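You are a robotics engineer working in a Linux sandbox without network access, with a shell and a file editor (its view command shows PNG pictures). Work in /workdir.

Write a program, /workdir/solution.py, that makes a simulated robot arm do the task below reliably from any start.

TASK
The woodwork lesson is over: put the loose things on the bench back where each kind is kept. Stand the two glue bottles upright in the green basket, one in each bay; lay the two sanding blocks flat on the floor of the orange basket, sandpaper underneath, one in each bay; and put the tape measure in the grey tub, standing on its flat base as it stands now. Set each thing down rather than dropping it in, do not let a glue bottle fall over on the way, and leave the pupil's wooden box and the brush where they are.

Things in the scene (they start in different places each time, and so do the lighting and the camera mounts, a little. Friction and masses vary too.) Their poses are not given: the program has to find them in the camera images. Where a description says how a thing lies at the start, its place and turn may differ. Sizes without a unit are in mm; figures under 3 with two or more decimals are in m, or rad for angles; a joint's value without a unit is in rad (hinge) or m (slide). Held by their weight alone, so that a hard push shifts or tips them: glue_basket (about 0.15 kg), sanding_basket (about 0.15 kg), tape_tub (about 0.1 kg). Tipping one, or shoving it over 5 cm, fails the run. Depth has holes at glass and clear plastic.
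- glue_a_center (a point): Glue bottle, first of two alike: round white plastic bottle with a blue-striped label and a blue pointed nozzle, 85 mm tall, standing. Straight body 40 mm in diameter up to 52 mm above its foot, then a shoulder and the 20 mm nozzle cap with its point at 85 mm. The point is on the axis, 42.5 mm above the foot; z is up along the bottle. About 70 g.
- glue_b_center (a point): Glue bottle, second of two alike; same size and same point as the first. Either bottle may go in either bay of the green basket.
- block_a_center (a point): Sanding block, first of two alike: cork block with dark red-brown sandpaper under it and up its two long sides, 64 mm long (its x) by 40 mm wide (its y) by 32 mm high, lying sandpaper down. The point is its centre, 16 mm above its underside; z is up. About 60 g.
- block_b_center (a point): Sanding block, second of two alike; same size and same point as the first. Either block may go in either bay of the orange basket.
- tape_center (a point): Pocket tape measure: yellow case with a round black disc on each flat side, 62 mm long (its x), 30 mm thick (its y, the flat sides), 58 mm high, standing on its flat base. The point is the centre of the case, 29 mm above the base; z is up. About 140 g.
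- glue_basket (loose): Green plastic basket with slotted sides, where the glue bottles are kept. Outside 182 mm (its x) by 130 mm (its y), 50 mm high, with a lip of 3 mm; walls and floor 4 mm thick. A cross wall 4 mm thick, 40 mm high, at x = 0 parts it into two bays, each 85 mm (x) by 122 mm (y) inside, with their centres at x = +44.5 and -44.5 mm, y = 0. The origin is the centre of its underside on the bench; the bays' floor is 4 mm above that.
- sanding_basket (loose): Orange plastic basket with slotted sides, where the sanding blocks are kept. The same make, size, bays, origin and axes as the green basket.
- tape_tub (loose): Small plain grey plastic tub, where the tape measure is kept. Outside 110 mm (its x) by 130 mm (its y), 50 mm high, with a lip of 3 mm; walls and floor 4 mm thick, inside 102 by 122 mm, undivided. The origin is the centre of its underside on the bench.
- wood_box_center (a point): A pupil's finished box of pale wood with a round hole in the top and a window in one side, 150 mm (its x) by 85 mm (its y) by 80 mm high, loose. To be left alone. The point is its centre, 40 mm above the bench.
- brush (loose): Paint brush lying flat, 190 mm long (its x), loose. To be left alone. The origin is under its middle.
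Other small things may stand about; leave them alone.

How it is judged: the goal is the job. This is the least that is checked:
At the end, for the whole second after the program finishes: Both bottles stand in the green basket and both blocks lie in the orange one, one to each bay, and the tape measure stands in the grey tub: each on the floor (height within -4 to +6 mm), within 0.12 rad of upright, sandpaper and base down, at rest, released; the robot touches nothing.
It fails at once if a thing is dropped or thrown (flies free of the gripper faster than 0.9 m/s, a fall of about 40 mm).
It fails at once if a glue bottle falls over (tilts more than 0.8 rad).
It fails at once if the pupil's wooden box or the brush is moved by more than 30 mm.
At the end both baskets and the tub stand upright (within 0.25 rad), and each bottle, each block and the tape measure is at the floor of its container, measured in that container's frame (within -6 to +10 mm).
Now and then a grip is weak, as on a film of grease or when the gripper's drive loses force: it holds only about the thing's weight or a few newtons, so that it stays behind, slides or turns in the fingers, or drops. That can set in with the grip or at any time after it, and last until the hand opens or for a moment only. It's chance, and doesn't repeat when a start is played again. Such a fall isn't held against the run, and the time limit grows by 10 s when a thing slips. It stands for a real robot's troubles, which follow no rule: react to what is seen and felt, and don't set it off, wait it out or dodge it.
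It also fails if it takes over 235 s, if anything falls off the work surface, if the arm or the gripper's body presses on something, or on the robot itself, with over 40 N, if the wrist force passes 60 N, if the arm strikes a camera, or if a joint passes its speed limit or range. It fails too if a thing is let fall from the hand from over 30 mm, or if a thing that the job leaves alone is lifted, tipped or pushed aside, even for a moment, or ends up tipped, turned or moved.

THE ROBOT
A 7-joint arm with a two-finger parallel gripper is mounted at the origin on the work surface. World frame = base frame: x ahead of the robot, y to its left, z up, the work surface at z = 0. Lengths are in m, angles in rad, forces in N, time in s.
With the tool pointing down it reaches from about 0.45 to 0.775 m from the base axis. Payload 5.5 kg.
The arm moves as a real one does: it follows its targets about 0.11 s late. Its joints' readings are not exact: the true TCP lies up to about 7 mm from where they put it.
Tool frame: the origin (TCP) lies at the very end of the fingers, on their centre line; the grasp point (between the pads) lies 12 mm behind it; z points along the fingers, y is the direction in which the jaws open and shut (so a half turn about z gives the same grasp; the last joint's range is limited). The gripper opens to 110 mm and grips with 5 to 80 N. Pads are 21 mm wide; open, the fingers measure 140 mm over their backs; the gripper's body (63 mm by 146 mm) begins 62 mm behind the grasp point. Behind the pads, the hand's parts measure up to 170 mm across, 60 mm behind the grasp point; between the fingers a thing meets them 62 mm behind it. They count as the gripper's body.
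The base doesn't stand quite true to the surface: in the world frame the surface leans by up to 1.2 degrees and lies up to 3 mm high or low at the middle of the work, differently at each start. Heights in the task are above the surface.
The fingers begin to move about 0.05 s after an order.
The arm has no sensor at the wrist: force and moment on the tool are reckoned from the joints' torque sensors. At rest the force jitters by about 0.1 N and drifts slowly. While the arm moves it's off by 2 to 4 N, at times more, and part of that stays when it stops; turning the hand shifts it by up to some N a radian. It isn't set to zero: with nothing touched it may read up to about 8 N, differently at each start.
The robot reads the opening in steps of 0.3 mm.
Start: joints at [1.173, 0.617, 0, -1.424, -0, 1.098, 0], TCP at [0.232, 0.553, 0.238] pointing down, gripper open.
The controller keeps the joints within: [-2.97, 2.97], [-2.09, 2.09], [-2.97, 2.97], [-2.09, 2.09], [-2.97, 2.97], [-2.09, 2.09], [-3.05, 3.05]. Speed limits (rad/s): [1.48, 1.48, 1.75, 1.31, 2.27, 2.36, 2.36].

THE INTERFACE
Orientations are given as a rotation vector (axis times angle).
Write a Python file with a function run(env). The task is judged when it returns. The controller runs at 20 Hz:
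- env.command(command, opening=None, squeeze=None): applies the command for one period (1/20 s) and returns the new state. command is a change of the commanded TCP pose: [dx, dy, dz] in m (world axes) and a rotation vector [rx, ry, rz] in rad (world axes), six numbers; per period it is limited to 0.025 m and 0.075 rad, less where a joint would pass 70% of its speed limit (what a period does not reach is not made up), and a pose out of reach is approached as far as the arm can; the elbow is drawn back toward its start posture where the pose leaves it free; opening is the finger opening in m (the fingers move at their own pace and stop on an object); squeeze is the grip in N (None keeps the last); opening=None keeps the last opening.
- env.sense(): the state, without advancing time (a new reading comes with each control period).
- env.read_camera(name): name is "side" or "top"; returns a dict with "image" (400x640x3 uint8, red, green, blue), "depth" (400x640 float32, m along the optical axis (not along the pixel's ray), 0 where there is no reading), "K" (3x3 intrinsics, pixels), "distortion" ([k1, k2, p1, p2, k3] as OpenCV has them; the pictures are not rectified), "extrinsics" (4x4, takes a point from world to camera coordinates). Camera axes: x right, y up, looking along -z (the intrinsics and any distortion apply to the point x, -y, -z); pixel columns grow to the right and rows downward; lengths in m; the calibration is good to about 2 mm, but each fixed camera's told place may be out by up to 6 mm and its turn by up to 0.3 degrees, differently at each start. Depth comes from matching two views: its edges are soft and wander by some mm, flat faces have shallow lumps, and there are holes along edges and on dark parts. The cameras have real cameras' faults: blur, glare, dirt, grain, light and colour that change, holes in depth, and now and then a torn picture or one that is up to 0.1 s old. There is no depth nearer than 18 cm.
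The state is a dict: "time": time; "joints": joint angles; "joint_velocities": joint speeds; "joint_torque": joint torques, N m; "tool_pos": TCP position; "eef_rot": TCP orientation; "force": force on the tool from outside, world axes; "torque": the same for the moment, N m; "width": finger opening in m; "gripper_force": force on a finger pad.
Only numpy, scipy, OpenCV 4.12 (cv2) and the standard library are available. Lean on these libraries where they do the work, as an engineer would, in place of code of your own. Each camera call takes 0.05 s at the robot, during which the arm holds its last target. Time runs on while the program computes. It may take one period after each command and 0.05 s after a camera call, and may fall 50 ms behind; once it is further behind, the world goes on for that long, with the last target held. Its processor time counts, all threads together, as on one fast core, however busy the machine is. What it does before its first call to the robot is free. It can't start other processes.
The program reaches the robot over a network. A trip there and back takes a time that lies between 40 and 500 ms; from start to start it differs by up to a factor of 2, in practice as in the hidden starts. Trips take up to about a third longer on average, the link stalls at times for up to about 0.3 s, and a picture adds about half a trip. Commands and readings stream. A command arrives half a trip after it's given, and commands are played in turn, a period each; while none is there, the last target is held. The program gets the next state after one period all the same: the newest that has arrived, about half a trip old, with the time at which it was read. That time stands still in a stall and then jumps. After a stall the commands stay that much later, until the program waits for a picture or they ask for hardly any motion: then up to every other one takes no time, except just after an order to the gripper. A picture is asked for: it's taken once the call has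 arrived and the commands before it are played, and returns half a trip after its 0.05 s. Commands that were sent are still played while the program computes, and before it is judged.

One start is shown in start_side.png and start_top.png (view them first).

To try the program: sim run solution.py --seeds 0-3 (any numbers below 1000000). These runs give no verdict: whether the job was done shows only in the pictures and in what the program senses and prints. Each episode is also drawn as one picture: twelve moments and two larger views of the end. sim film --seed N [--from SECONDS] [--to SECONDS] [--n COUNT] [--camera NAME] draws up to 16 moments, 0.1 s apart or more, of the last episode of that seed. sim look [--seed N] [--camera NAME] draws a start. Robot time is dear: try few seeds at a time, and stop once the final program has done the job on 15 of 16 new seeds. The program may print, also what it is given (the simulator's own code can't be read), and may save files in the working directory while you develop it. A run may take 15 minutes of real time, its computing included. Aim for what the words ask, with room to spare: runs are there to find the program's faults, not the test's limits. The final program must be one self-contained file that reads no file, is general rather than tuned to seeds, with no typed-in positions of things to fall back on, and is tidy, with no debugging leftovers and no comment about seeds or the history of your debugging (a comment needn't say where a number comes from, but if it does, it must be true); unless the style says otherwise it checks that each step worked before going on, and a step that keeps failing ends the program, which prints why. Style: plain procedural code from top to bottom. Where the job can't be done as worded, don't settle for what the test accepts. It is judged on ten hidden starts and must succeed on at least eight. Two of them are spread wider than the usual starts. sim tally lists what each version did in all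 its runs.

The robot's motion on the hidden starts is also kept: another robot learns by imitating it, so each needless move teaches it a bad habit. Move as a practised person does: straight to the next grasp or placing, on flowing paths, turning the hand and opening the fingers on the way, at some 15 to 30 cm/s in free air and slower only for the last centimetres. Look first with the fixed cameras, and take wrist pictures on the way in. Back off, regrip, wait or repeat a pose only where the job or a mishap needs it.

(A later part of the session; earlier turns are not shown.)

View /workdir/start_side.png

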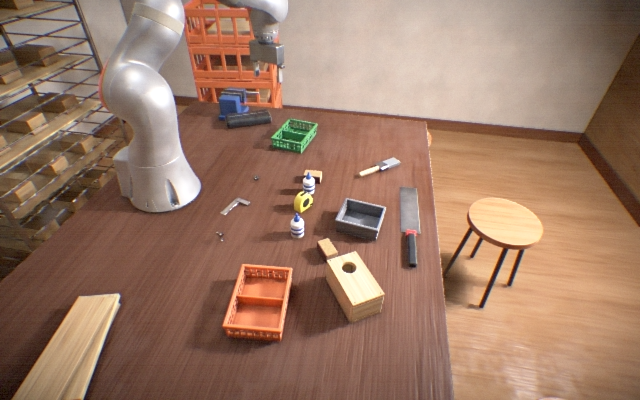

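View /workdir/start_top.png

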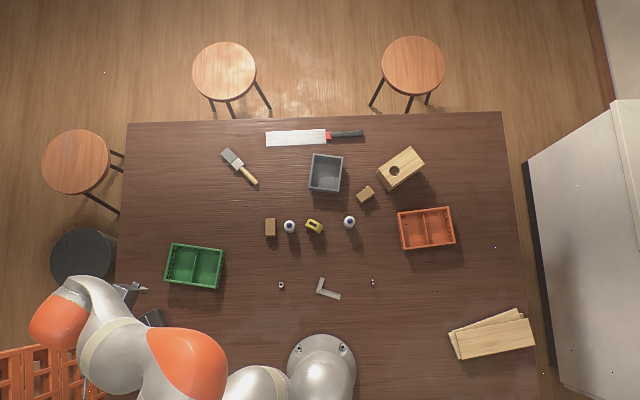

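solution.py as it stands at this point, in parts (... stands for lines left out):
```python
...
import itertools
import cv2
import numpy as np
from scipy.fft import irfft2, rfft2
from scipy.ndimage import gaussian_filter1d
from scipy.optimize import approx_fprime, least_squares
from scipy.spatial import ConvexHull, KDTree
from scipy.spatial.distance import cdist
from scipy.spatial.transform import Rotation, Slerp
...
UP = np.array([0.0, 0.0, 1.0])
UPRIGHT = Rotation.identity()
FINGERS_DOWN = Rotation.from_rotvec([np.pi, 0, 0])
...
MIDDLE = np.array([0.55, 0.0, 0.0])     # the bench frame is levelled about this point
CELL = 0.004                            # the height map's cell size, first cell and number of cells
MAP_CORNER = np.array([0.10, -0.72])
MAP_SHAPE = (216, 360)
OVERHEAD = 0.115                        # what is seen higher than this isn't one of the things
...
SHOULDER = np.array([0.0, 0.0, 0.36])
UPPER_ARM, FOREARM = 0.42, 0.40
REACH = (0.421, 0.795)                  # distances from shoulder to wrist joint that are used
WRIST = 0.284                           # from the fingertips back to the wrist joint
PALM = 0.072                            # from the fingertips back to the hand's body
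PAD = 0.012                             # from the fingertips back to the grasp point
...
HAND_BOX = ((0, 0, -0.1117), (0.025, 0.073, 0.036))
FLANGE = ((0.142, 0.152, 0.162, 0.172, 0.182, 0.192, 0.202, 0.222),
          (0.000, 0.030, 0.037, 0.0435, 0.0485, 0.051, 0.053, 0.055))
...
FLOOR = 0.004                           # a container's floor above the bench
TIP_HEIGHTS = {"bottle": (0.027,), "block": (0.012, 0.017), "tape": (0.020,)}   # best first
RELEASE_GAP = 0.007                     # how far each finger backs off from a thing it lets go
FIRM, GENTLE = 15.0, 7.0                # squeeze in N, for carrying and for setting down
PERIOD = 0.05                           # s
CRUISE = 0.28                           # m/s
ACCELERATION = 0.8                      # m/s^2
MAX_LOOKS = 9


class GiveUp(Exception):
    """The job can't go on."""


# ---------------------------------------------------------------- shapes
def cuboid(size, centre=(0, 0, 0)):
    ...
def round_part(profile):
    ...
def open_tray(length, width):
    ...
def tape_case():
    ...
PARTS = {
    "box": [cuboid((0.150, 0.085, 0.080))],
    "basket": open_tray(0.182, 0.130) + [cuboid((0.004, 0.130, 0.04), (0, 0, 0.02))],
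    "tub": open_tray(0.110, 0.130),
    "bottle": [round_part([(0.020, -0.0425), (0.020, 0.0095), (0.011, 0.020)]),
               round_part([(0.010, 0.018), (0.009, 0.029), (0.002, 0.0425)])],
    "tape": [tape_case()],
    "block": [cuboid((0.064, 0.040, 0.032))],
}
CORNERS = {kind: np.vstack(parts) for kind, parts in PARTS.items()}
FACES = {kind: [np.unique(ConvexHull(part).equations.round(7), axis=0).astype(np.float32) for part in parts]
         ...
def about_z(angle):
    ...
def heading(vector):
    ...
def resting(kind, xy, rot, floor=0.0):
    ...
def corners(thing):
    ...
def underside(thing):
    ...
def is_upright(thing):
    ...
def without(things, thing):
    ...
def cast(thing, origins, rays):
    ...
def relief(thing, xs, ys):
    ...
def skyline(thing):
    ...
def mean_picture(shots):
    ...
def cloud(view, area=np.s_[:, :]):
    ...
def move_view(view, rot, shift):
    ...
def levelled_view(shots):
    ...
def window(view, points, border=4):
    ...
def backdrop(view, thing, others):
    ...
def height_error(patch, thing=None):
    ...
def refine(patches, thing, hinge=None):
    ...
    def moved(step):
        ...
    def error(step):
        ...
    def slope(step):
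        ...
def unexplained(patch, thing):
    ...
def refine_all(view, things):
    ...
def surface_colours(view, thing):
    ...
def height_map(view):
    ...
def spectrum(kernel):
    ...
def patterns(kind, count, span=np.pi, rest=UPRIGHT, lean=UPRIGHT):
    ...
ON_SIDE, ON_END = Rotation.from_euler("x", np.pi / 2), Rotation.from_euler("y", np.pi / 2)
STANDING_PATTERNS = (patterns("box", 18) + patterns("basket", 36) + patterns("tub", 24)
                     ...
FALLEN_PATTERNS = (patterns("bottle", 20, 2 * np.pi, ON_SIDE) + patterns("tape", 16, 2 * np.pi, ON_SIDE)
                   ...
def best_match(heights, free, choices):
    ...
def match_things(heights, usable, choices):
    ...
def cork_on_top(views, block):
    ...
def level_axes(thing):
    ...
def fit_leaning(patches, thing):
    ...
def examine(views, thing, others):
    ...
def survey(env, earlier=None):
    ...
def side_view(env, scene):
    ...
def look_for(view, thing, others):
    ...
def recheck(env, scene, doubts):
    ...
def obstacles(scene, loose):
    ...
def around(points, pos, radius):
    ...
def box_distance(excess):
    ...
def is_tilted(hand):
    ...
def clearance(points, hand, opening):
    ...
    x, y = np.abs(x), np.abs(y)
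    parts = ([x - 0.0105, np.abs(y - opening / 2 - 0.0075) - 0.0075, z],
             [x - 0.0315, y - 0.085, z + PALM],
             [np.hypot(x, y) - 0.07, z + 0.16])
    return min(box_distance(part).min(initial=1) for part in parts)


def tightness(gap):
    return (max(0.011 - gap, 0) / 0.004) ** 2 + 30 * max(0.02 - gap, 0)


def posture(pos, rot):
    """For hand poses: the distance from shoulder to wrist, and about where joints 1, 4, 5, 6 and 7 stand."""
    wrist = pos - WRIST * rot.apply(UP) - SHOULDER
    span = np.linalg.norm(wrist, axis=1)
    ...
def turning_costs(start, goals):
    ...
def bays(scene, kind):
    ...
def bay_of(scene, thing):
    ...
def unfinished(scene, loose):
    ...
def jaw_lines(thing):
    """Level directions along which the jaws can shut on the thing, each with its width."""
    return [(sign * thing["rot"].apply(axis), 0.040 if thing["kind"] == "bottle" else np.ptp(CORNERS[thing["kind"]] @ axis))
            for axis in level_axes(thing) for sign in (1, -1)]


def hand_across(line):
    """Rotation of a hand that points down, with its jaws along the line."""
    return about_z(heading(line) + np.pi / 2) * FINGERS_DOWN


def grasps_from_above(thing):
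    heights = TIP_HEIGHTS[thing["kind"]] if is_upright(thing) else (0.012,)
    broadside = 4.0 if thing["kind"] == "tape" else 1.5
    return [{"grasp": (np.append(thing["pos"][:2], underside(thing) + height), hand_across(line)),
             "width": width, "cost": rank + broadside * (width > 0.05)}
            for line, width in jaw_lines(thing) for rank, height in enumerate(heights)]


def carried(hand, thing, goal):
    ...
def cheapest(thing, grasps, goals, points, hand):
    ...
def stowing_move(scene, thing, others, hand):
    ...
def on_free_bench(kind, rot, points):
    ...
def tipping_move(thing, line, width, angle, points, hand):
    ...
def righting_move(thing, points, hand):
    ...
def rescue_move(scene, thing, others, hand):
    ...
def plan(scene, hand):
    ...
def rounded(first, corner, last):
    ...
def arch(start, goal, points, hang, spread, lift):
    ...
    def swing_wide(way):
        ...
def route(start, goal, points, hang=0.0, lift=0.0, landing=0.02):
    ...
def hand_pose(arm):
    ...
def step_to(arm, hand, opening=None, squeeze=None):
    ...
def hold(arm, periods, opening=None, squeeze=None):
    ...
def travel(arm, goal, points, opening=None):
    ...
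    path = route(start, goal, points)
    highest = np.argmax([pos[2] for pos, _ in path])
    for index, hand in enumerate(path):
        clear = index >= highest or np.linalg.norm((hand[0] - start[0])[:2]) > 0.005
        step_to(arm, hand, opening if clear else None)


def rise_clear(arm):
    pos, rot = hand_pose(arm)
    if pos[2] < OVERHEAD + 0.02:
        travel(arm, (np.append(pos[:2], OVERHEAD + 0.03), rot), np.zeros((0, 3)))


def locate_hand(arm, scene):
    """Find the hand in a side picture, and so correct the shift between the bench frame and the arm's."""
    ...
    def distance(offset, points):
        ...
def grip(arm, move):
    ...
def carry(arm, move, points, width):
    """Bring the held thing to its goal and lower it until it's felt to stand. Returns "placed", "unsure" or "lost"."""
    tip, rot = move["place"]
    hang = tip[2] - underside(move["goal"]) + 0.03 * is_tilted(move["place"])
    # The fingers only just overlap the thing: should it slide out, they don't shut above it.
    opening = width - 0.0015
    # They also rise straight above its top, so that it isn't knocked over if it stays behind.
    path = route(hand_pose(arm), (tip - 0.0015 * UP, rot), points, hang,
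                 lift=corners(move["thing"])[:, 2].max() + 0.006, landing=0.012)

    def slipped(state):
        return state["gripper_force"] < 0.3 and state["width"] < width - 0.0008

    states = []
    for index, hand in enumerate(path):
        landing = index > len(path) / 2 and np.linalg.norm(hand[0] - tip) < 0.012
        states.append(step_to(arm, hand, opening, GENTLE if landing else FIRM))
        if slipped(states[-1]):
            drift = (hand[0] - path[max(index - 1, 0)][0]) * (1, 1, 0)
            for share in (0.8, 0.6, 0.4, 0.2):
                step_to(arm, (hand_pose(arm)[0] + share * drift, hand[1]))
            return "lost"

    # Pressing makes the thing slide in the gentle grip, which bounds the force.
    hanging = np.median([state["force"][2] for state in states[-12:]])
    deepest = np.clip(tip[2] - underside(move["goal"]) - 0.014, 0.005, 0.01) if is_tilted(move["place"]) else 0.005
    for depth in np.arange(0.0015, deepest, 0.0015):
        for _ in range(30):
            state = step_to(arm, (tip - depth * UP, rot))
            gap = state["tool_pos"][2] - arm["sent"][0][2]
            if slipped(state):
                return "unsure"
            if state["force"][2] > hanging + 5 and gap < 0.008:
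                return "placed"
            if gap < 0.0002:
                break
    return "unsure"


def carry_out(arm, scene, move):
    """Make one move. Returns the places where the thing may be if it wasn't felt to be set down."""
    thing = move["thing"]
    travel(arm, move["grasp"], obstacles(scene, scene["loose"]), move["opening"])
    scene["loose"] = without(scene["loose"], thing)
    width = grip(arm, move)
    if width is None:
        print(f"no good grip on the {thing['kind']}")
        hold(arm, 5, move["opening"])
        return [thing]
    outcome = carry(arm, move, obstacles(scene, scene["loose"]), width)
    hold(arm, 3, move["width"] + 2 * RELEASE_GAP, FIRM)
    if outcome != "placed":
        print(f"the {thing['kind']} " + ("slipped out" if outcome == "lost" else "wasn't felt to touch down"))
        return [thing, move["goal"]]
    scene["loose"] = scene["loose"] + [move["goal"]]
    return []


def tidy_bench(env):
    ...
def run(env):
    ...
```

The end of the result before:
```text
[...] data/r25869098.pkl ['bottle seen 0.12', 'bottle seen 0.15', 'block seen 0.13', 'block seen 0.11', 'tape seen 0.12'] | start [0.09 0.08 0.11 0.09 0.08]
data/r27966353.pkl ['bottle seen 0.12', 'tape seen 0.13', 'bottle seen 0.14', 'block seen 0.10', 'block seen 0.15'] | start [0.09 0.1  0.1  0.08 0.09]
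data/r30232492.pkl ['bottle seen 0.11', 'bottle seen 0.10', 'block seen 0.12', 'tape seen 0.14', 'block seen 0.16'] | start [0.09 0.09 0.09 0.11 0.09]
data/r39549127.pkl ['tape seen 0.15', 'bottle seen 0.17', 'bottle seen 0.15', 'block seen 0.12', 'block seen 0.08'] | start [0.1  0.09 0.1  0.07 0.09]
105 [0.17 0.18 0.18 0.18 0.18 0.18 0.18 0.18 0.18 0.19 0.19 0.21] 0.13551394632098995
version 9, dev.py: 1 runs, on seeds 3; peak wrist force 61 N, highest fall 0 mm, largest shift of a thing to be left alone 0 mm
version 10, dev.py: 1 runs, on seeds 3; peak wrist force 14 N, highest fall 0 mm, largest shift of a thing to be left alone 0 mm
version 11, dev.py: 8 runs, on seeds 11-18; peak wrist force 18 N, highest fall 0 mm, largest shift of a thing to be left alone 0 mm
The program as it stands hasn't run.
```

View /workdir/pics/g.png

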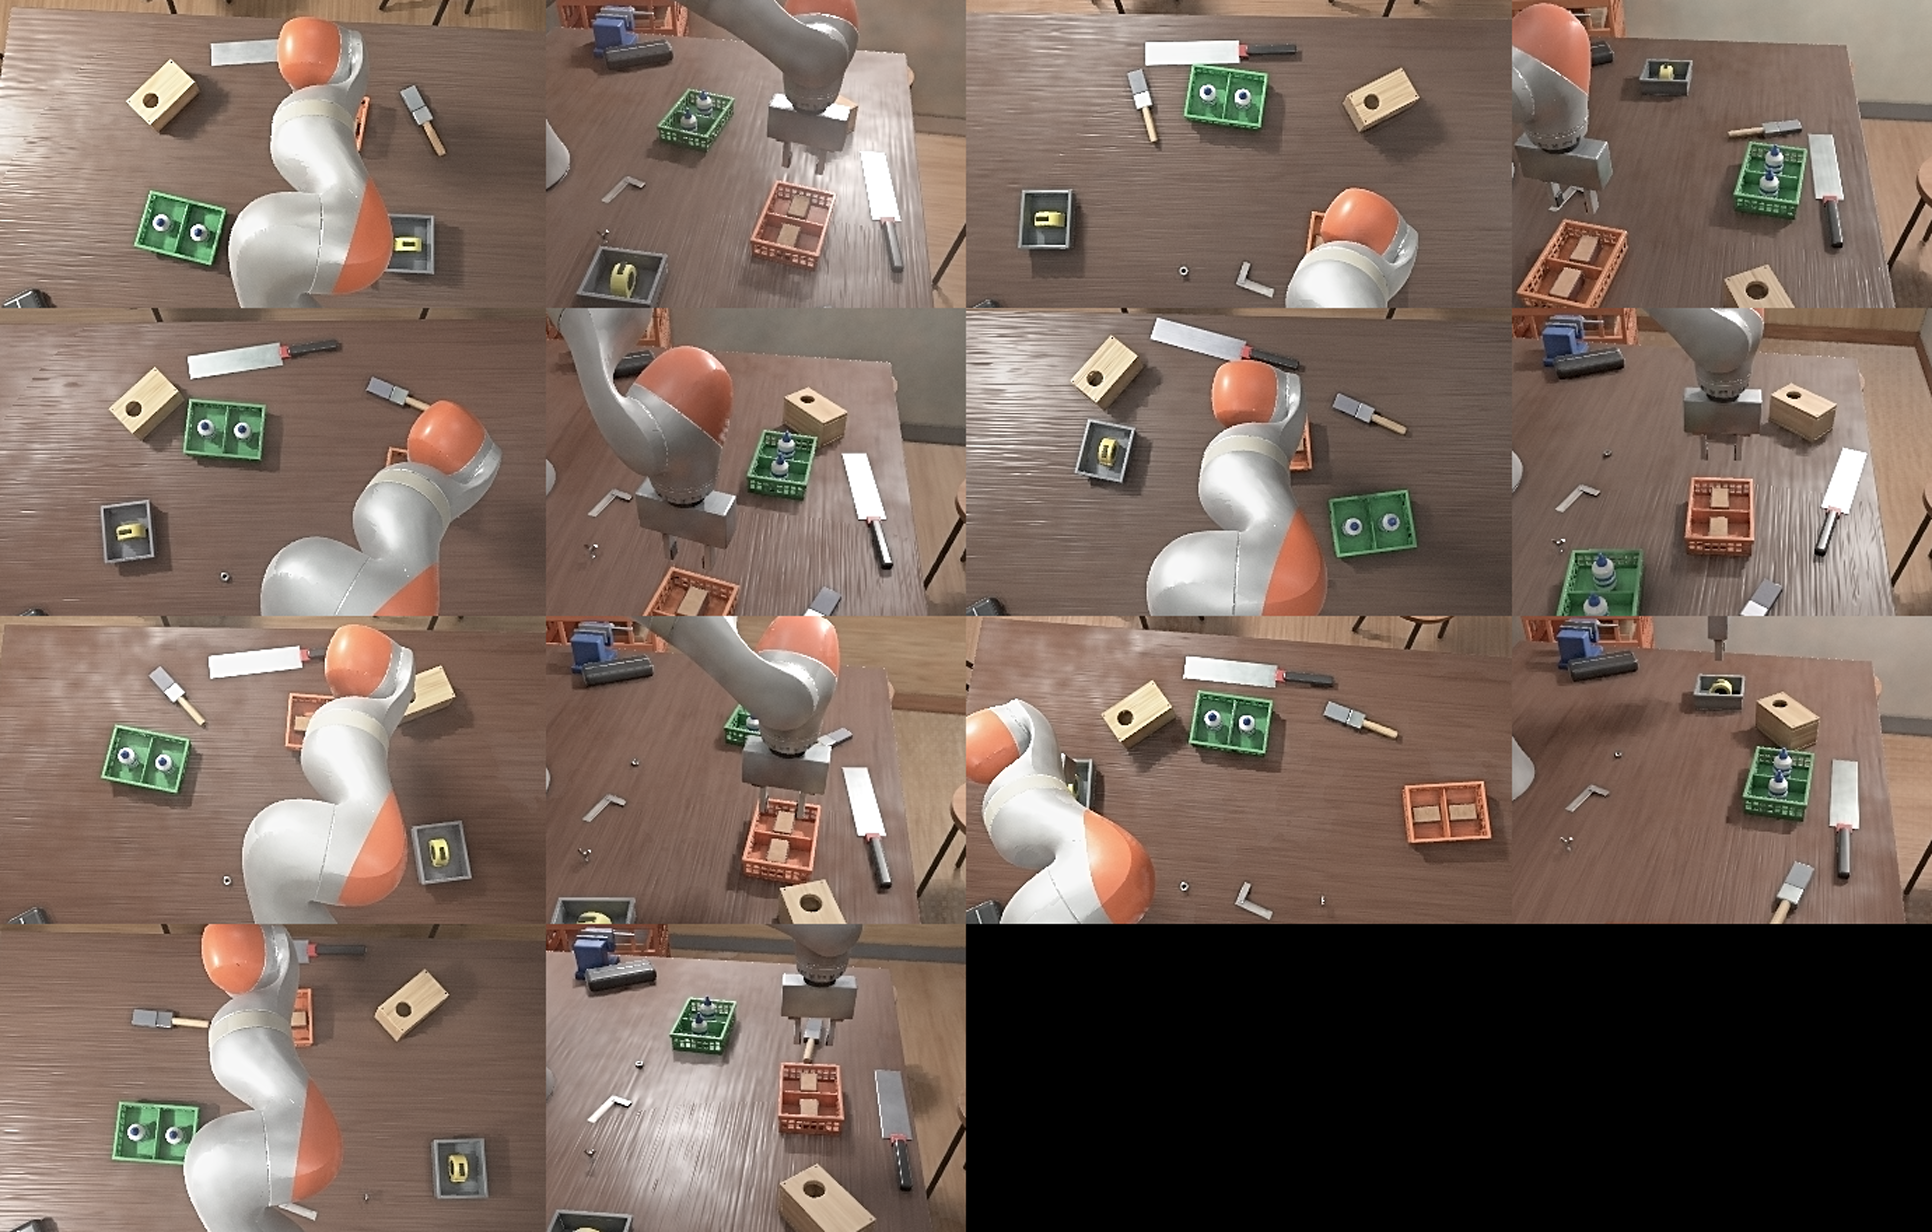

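```bash
cd /workdir; python3 - <<'E'
s=open('solution.py').read()
def rep(a,b):
    global s
    assert s.count(a)==1,a
    s=s.replace(a,b)
rep('''    return [(sign * thing["rot"].apply(axis), 0.040 if thing["kind"] == "bottle" else np.ptp(CORNERS[thing["kind"]] @ axis))
            for axis in level_axes(thing) for sign in (1, -1)]
''','''    lines = []
    for axis in level_axes(thing):
        width = 0.040 if thing["kind"] == "bottle" else np.ptp(CORNERS[thing["kind"]] @ axis)
        lines += [(sign * thing["rot"].apply(axis), width) for sign in (1, -1)]
    return lines
''')
rep('''"""Bring the held thing to its goal and lower it until it's felt to stand. Returns "placed", "unsure" or "lost"."""''','''"""Bring the held thing to its goal and lower it until it's felt to stand.

    Returns "placed", "unsure" or "lost".
    """''')
rep('Returns the places where the thing may be if','Returns the poses that the thing may have if')
rep('MAX_LOOKS = 9\n','MAX_ROUNDS = 9                          # of moving things and checking the result\n')
s=s.replace('MAX_LOOKS','MAX_ROUNDS')
rep('''def tightness(gap):
''','''def tightness(gap):
    """Cost of passing something with only this much room."""
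''')
rep('''def grasps_from_above(thing):
''','''def grasps_from_above(thing):
    """Grasps with the hand pointing down; those across the narrow side cost less."""
''')
rep('''def rise_clear(arm):
''','''def rise_clear(arm):
    """Lift the empty hand above all the things."""
''')
open('solution.py','w').write(s)
E
awk 'length>120{print FILENAME": "FNR}' solution.py; wc -l solution.py; python3 -m pyflakes solution.py 2>&1 | head; sed -n '/^def carry(/,$p' solution.py; sim run solution.py --seeds 100-107
```

```text
975 solution.py
def carry(arm, move, points, width):
    """Bring the held thing to its goal and lower it until it's felt to stand.

    Returns "placed", "unsure" or "lost".
    """
    tip, rot = move["place"]
    hang = tip[2] - underside(move["goal"]) + 0.03 * is_tilted(move["place"])
    # The fingers only just overlap the thing: should it slide out, they don't shut above it.
    opening = width - 0.0015
    # They also rise straight above its top, so that it isn't knocked over if it stays behind.
    path = route(hand_pose(arm), (tip - 0.0015 * UP, rot), points, hang,
                 lift=corners(move["thing"])[:, 2].max() + 0.006, landing=0.012)

    def slipped(state):
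        return state["gripper_force"] < 0.3 and state["width"] < width - 0.0008

    states = []
    for index, hand in enumerate(path):
        landing = index > len(path) / 2 and np.linalg.norm(hand[0] - tip) < 0.012
        states.append(step_to(arm, hand, opening, GENTLE if landing else FIRM))
        if slipped(states[-1]):
            drift = (hand[0] - path[max(index - 1, 0)][0]) * (1, 1, 0)
            for share in (0.8, 0.6, 0.4, 0.2):
                step_to(arm, (hand_pose(arm)[0] + share * drift, hand[1]))
            return "lost"

    # Pressing makes the thing slide in the gentle grip, which bounds the force.
    hanging = np.median([state["force"][2] for state in states[-12:]])
    deepest = np.clip(tip[2] - underside(move["goal"]) - 0.014, 0.005, 0.01) if is_tilted(move["place"]) else 0.005
    for depth in np.arange(0.0015, deepest, 0.0015):
        for _ in range(30):
            state = step_to(arm, (tip - depth * UP, rot))
            gap = state["tool_pos"][2] - arm["sent"][0][2]
            if slipped(state):
                return "unsure"
            if state["force"][2] > hanging + 5 and gap < 0.008:
                return "placed"
            if gap < 0.0002:
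                break
    return "unsure"


def carry_out(arm, scene, move):
    """Make one move. Returns the poses that the thing may have if it wasn't felt to be set down."""
    thing = move["thing"]
    travel(arm, move["grasp"], obstacles(scene, scene["loose"]), move["opening"])
    scene["loose"] = without(scene["loose"], thing)
    width = grip(arm, move)
    if width is None:
        print(f"no good grip on the {thing['kind']}")
        hold(arm, 5, move["opening"])
        return [thing]
    outcome = carry(arm, move, obstacles(scene, scene["loose"]), width)
    hold(arm, 3, move["width"] + 2 * RELEASE_GAP, FIRM)
    if outcome != "placed":
        print(f"the {thing['kind']} " + ("slipped out" if outcome == "lost" else "wasn't felt to touch down"))
        return [thing, move["goal"]]
    scene["loose"] = scene["loose"] + [move["goal"]]
    return []


def tidy_bench(env):
    state = env.sense()
    start = (state["tool_pos"], Rotation.from_rotvec(state["eef_rot"]))
    scene = survey(env)
    arm = {"env": env, "aim": start, "sent": start, "levelling": scene["levelling"], "shift": np.zeros(3)}
    lookout = hand_pose(arm)[0]
    moves = plan(scene, hand_pose(arm))

    # On the way in to the first thing, see where the hand really is.
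    if moves:
        tip, rot = moves[0]["grasp"]
        points = obstacles(scene, scene["loose"])
        travel(arm, (np.append(tip[:2], around(points, tip, 0.08)[:, 2].max() + 0.035), rot), points,
               moves[0]["opening"])
        locate_hand(arm, scene)

    for _ in range(MAX_ROUNDS):
        doubts = []
        for move in moves:
            if doubts := carry_out(arm, scene, move):
                break
        rise_clear(arm)
        if not recheck(env, scene, doubts):
            # Swing the arm out of the top camera's way and look over the whole bench.
            pos, rot = hand_pose(arm)
            jaws = about_z(heading(lookout) - heading(pos)).apply(rot.apply([0, 1, 0]))
            travel(arm, (lookout, hand_across(jaws)), obstacles(scene, scene["loose"]))
            scene = survey(env, scene)
        moves = plan(scene, hand_pose(arm))
        if not moves:
            return
    raise GiveUp(f"the {moves[0]['thing']['kind']} still isn't in its place after {MAX_ROUNDS} rounds")


def run(env):
    try:
        tidy_bench(env)
        print("everything is put away")
    except GiveUp as reason:
        print(f"stopped: {reason}")
seed 100: ran (37.78 s, 0.86 s of it while the program computed)
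  peaks (forces smoothed over 0.04 s; joint_speed as a share of its limit): {'wrist_N': 18.29, 'joint_speed': 0.55}
  printed:
    everything is put away
seed 101: ran (42.73 s, 0.78 s of it while the program computed)
  peaks (forces smoothed over 0.04 s; joint_speed as a share of its limit): {'wrist_N': 17.36, 'joint_speed': 0.52}
  printed:
    everything is put away
seed 102: ran (36.72 s, 0.91 s of it while the program computed)
  peaks (forces smoothed over 0.04 s; joint_speed as a share of its limit): {'wrist_N': 18.18, 'joint_speed': 0.53}
  printed:
    everything is put away
seed 103: ran (38.36 s, 0.73 s of it while the program computed)
  peaks (forces smoothed over 0.04 s; joint_speed as a share of its limit): {'wrist_N': 17.54, 'joint_speed': 0.54}
  printed:
    everything is put away
seed 104: ran (40.64 s, 0.65 s of it while the program computed)
  peaks (forces smoothed over 0.04 s; joint_speed as a share of its limit): {'wrist_N': 16.35, 'joint_speed': 0.54}
  printed:
    everything is put away
seed 105: ran (38.78 s, 0.78 s of it while the program computed)
  peaks (forces smoothed over 0.04 s; joint_speed as a share of its limit): {'wrist_N': 16.42, 'joint_speed': 0.54}
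  printed:
    everything is put away
seed 106: ran (41.5 s, 0.85 s of it while the program computed)
  peaks (forces smoothed over 0.04 s; joint_speed as a share of its limit): {'wrist_N': 17.57, 'joint_speed': 0.53}
  printed:
    the tape slipped out
    everything is put away
seed 107: ran (38.12 s, 0.8 s of it while the program computed)
  peaks (forces smoothed over 0.04 s; joint_speed as a share of its limit): {'wrist_N': 17.47, 'joint_speed': 0.54}
  printed:
    everything is put away
seed 100 drawn, picture: /workdir/pics/film_42_100.png
seed 101 drawn, picture: /workdir/pics/film_42_101.png
seed 102 drawn, picture: /workdir/pics/film_42_102.png
seed 103 drawn, picture: /workdir/pics/film_42_103.png
seed 104 drawn, picture: /workdir/pics/film_42_104.png
seed 105 drawn, picture: /workdir/pics/film_42_105.png
seed 106 drawn, picture: /workdir/pics/film_42_106.png
seed 107 drawn, picture: /workdir/pics/film_42_107.png
8 run
```

```bash
cd /workdir; cat > mont.py <<'E'
import cv2,sys,glob,numpy as np
a=int(sys.argv[1]);ims=[cv2.imread(sorted(glob.glob('pics/film_*_%d.png'%k))[-1]) for k in range(a,a+8)]
t=[np.hstack([i[790:1040,90:480],i[770:1020,760:1060]]) for i in ims]
cv2.imwrite('pics/g.png',cv2.resize(np.vstack([np.hstack(t[k:k+2]) for k in(0,2,4,6)]),None,fx=1.4,fy=1.4,interpolation=cv2.INTER_CUBIC))
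E
python3 mont.py 100
```

View /workdir/pics/g.png

View /workdir/pics/film_42_106.png

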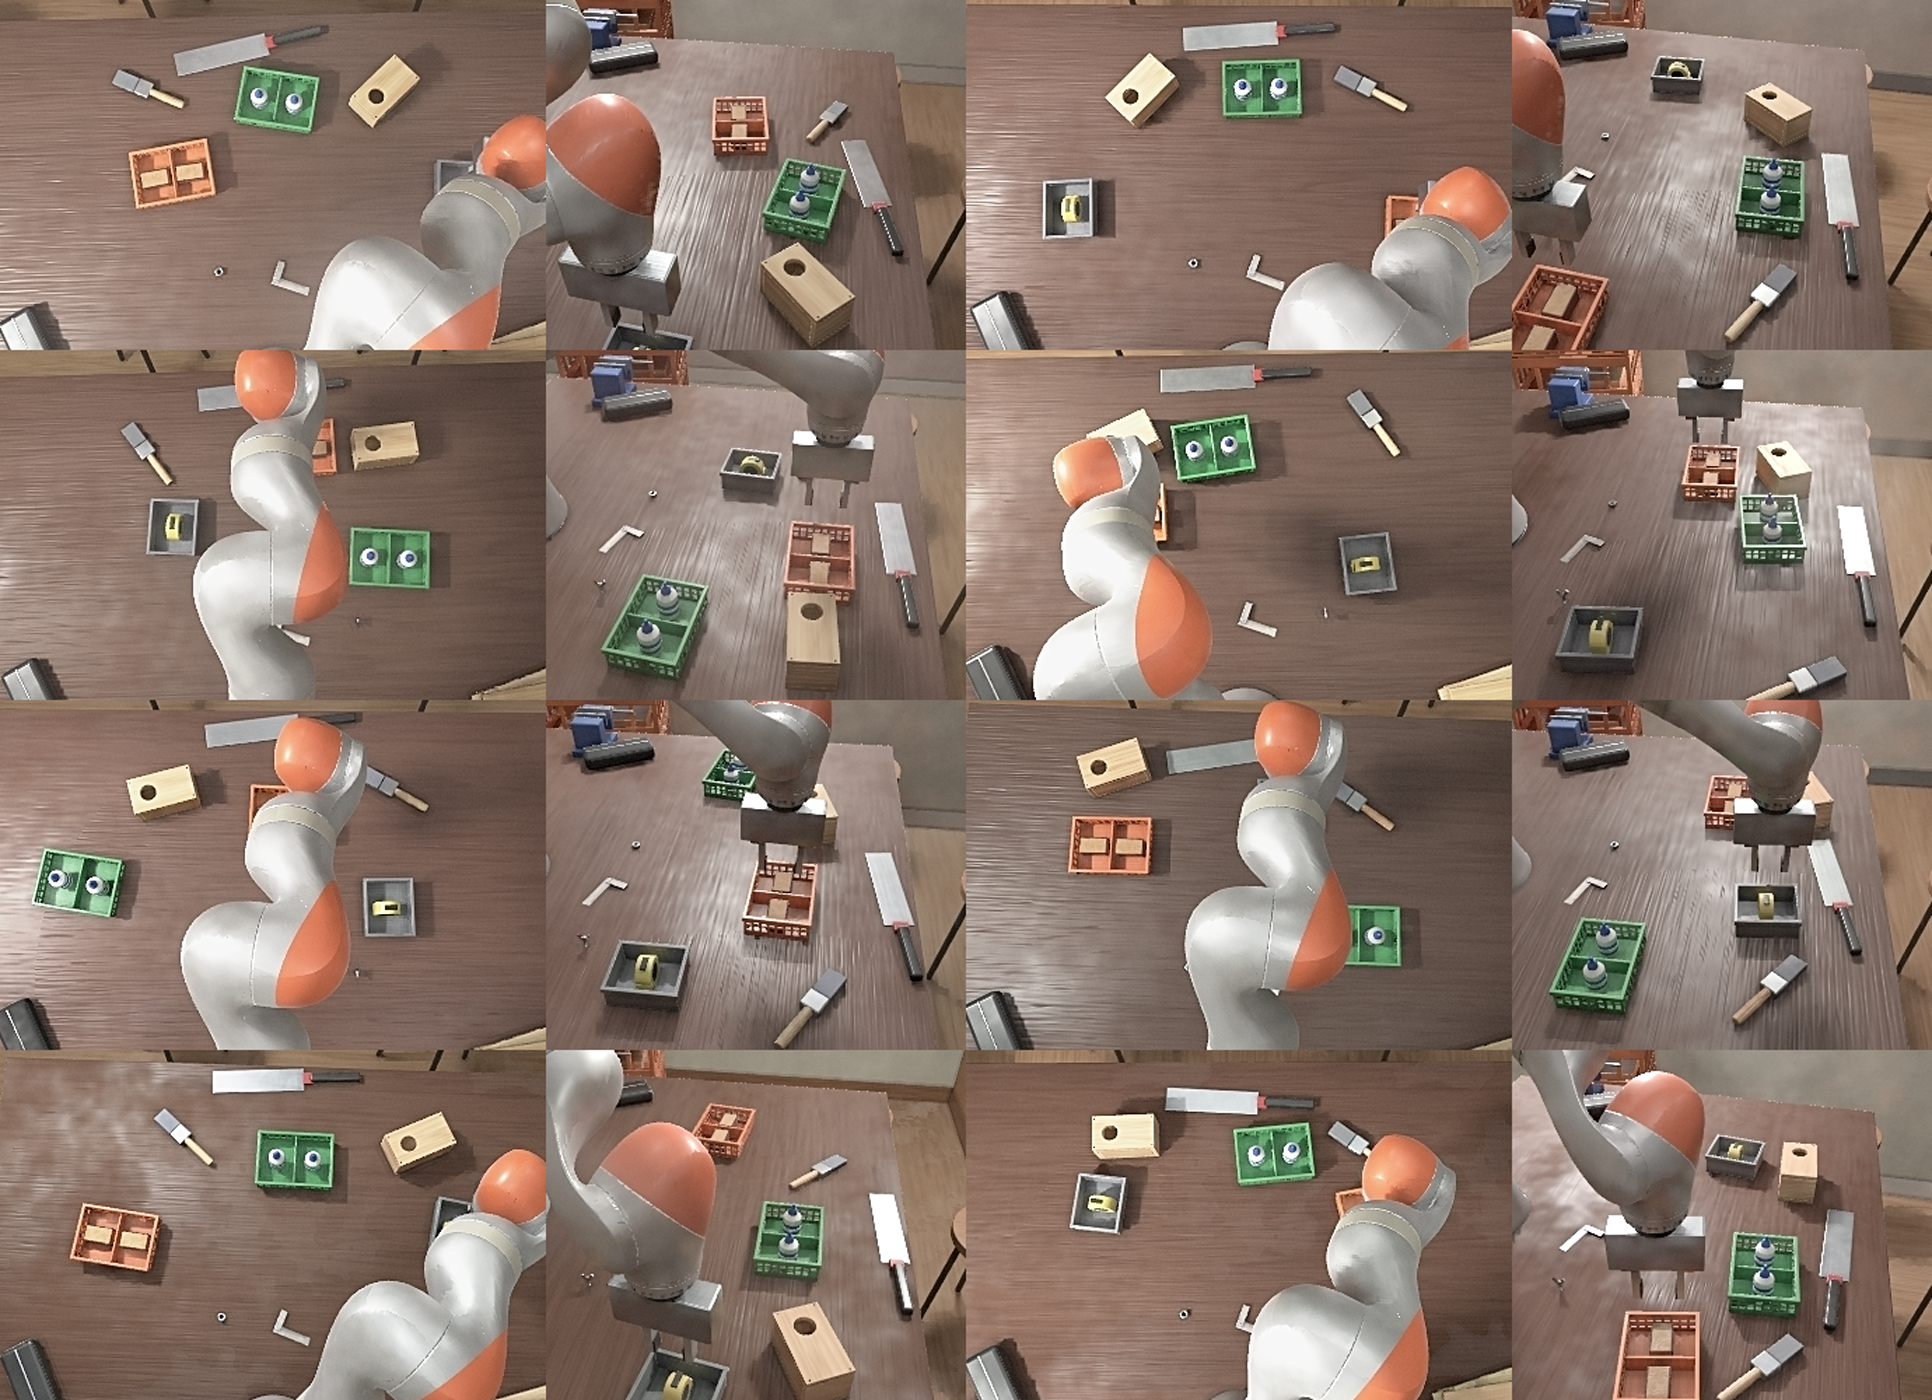

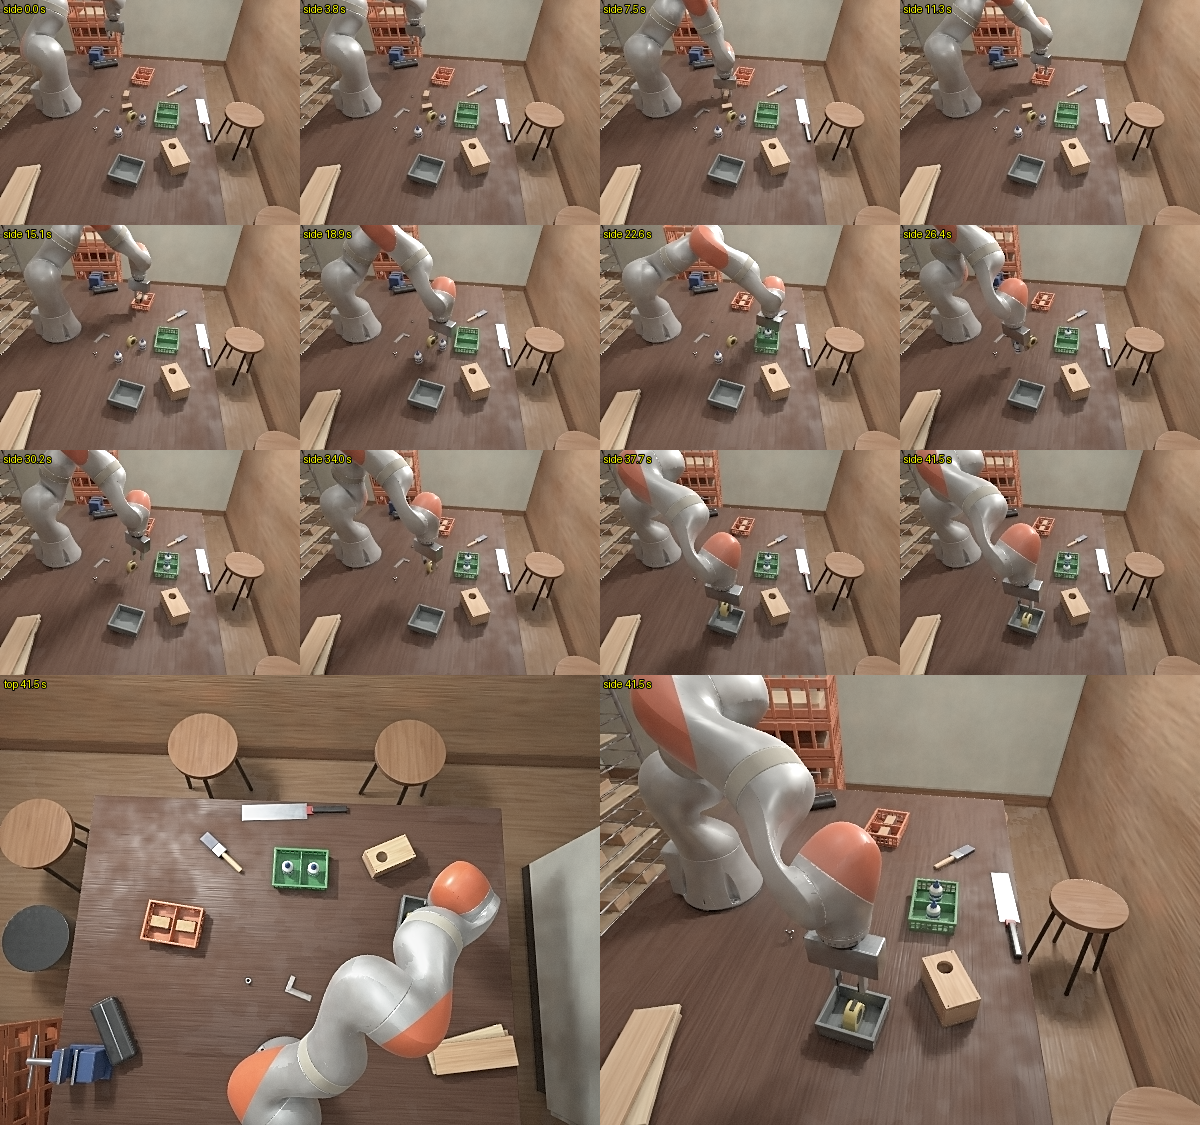

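```bash
cd /workdir; sim run solution.py --seeds 108-115 | grep -v drawn; sed -i 's/i\[790:1040,90:480\],i\[770:1020,760:1060\]/i[790:1080,90:480],i[780:1070,760:1060]/' mont.py; python3 mont.py 108; sim tally | tail -3
```

View /workdir/pics/g.png

```text
seed 108: ran (40.33 s, 0.76 s of it while the program computed)
  peaks (forces smoothed over 0.04 s; joint_speed as a share of its limit): {'wrist_N': 18.33, 'joint_speed': 0.53}
  printed:
    everything is put away
seed 109: ran (36.29 s, 0.77 s of it while the program computed)
  peaks (forces smoothed over 0.04 s; joint_speed as a share of its limit): {'wrist_N': 18.96, 'joint_speed': 0.54}
  printed:
    everything is put away
seed 110: ran (38.36 s, 0.8 s of it while the program computed)
  peaks (forces smoothed over 0.04 s; joint_speed as a share of its limit): {'wrist_N': 15.58, 'joint_speed': 0.54}
  printed:
    everything is put away
seed 111: ran (41.82 s, 0.73 s of it while the program computed)
  peaks (forces smoothed over 0.04 s; joint_speed as a share of its limit): {'wrist_N': 15.62, 'joint_speed': 0.54}
  printed:
    everything is put away
seed 112: ran (40.19 s, 0.78 s of it while the program computed)
  peaks (forces smoothed over 0.04 s; joint_speed as a share of its limit): {'wrist_N': 17.47, 'joint_speed': 0.53}
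  printed:
    everything is put away
seed 113: ran (38.85 s, 0.95 s of it while the program computed)
  peaks (forces smoothed over 0.04 s; joint_speed as a share of its limit): {'wrist_N': 16.39, 'joint_speed': 0.53}
  printed:
    everything is put away
seed 114: ran (38.39 s, 0.93 s of it while the program computed)
  peaks (forces smoothed over 0.04 s; joint_speed as a share of its limit): {'wrist_N': 15.73, 'joint_speed': 0.53}
  printed:
    everything is put away
seed 115: ran (42.07 s, 0.78 s of it while the program computed)
  peaks (forces smoothed over 0.04 s; joint_speed as a share of its limit): {'wrist_N': 17.65, 'joint_speed': 0.54}
  printed:
    everything is put away
8 run
version 10, dev.py: 1 runs, on seeds 3; peak wrist force 14 N, highest fall 0 mm, largest shift of a thing to be left alone 0 mm
version 11, dev.py: 8 runs, on seeds 11-18; peak wrist force 18 N, highest fall 0 mm, largest shift of a thing to be left alone 0 mm
version 12, solution.py as it stands: 16 runs, on seeds 100-115; peak wrist force 19 N, highest fall 2 mm, largest shift of a thing to be left alone 0 mm
```

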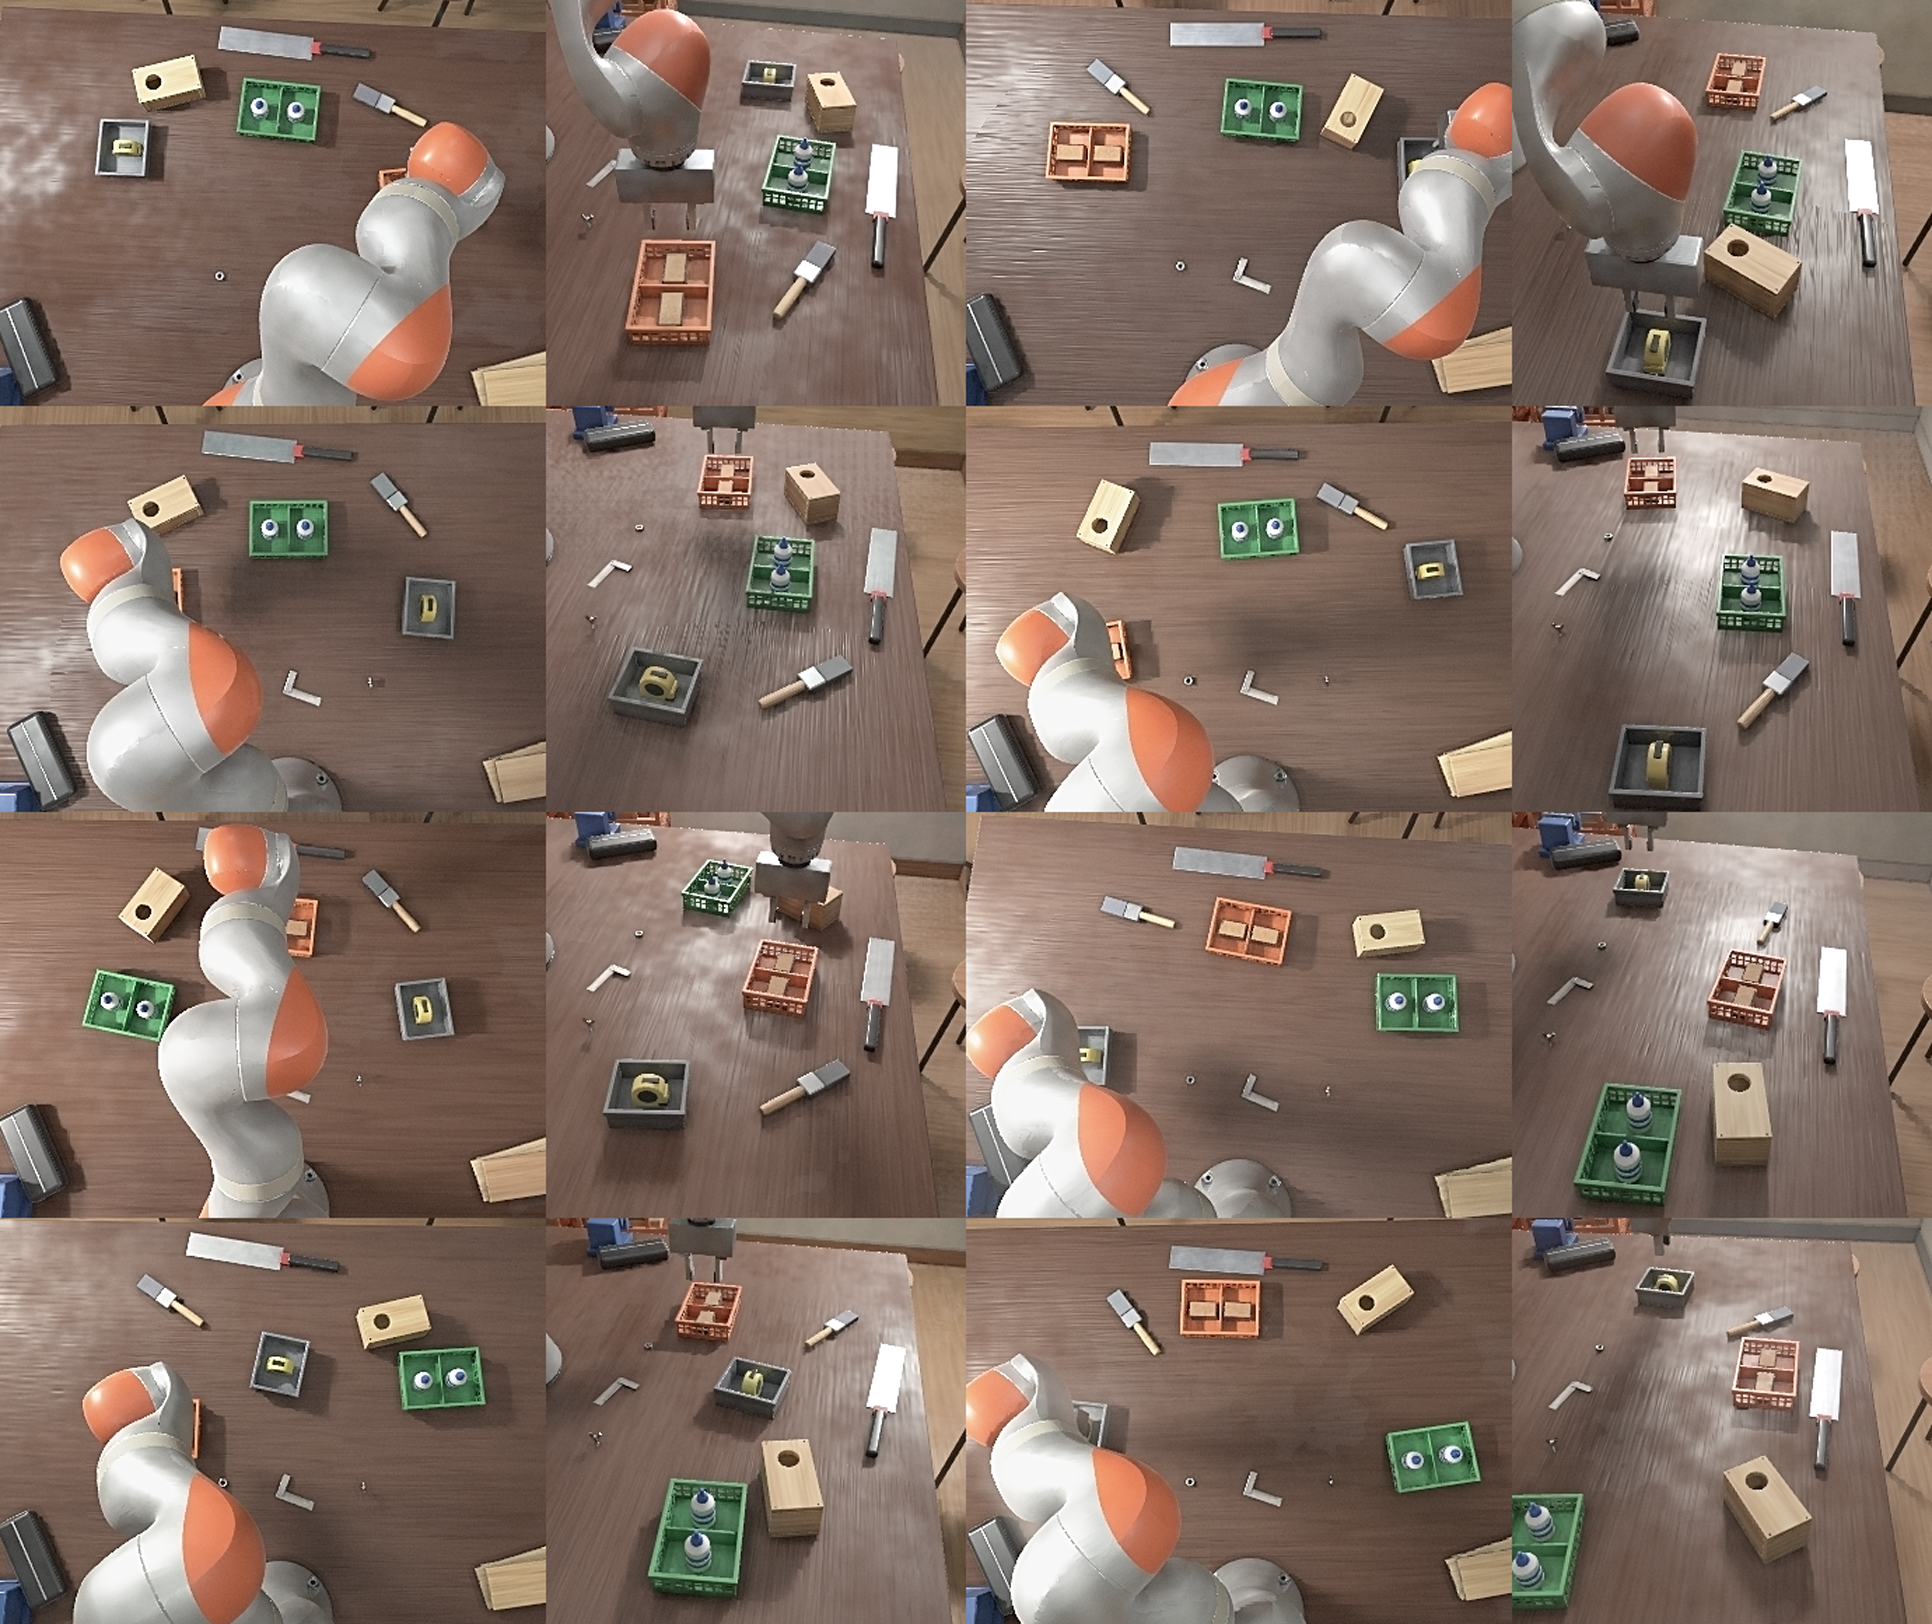

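```bash
cd /workdir; rm -rf data __pycache__ cap.py cap2.py dbg.py dev.py ld.py lg.py mont.py p1.py p2.py sab.py t1.py t2.py t3.py v[1-5].py wrap.py z.py z[2-5].py; ls; sim tally | tail -1
```

```text
pics
solution.py
start_side.png
start_top.png
version 12, solution.py as it stands: 16 runs, on seeds 100-115; peak wrist force 19 N, highest fall 2 mm, largest shift of a thing to be left alone 0 mm
```

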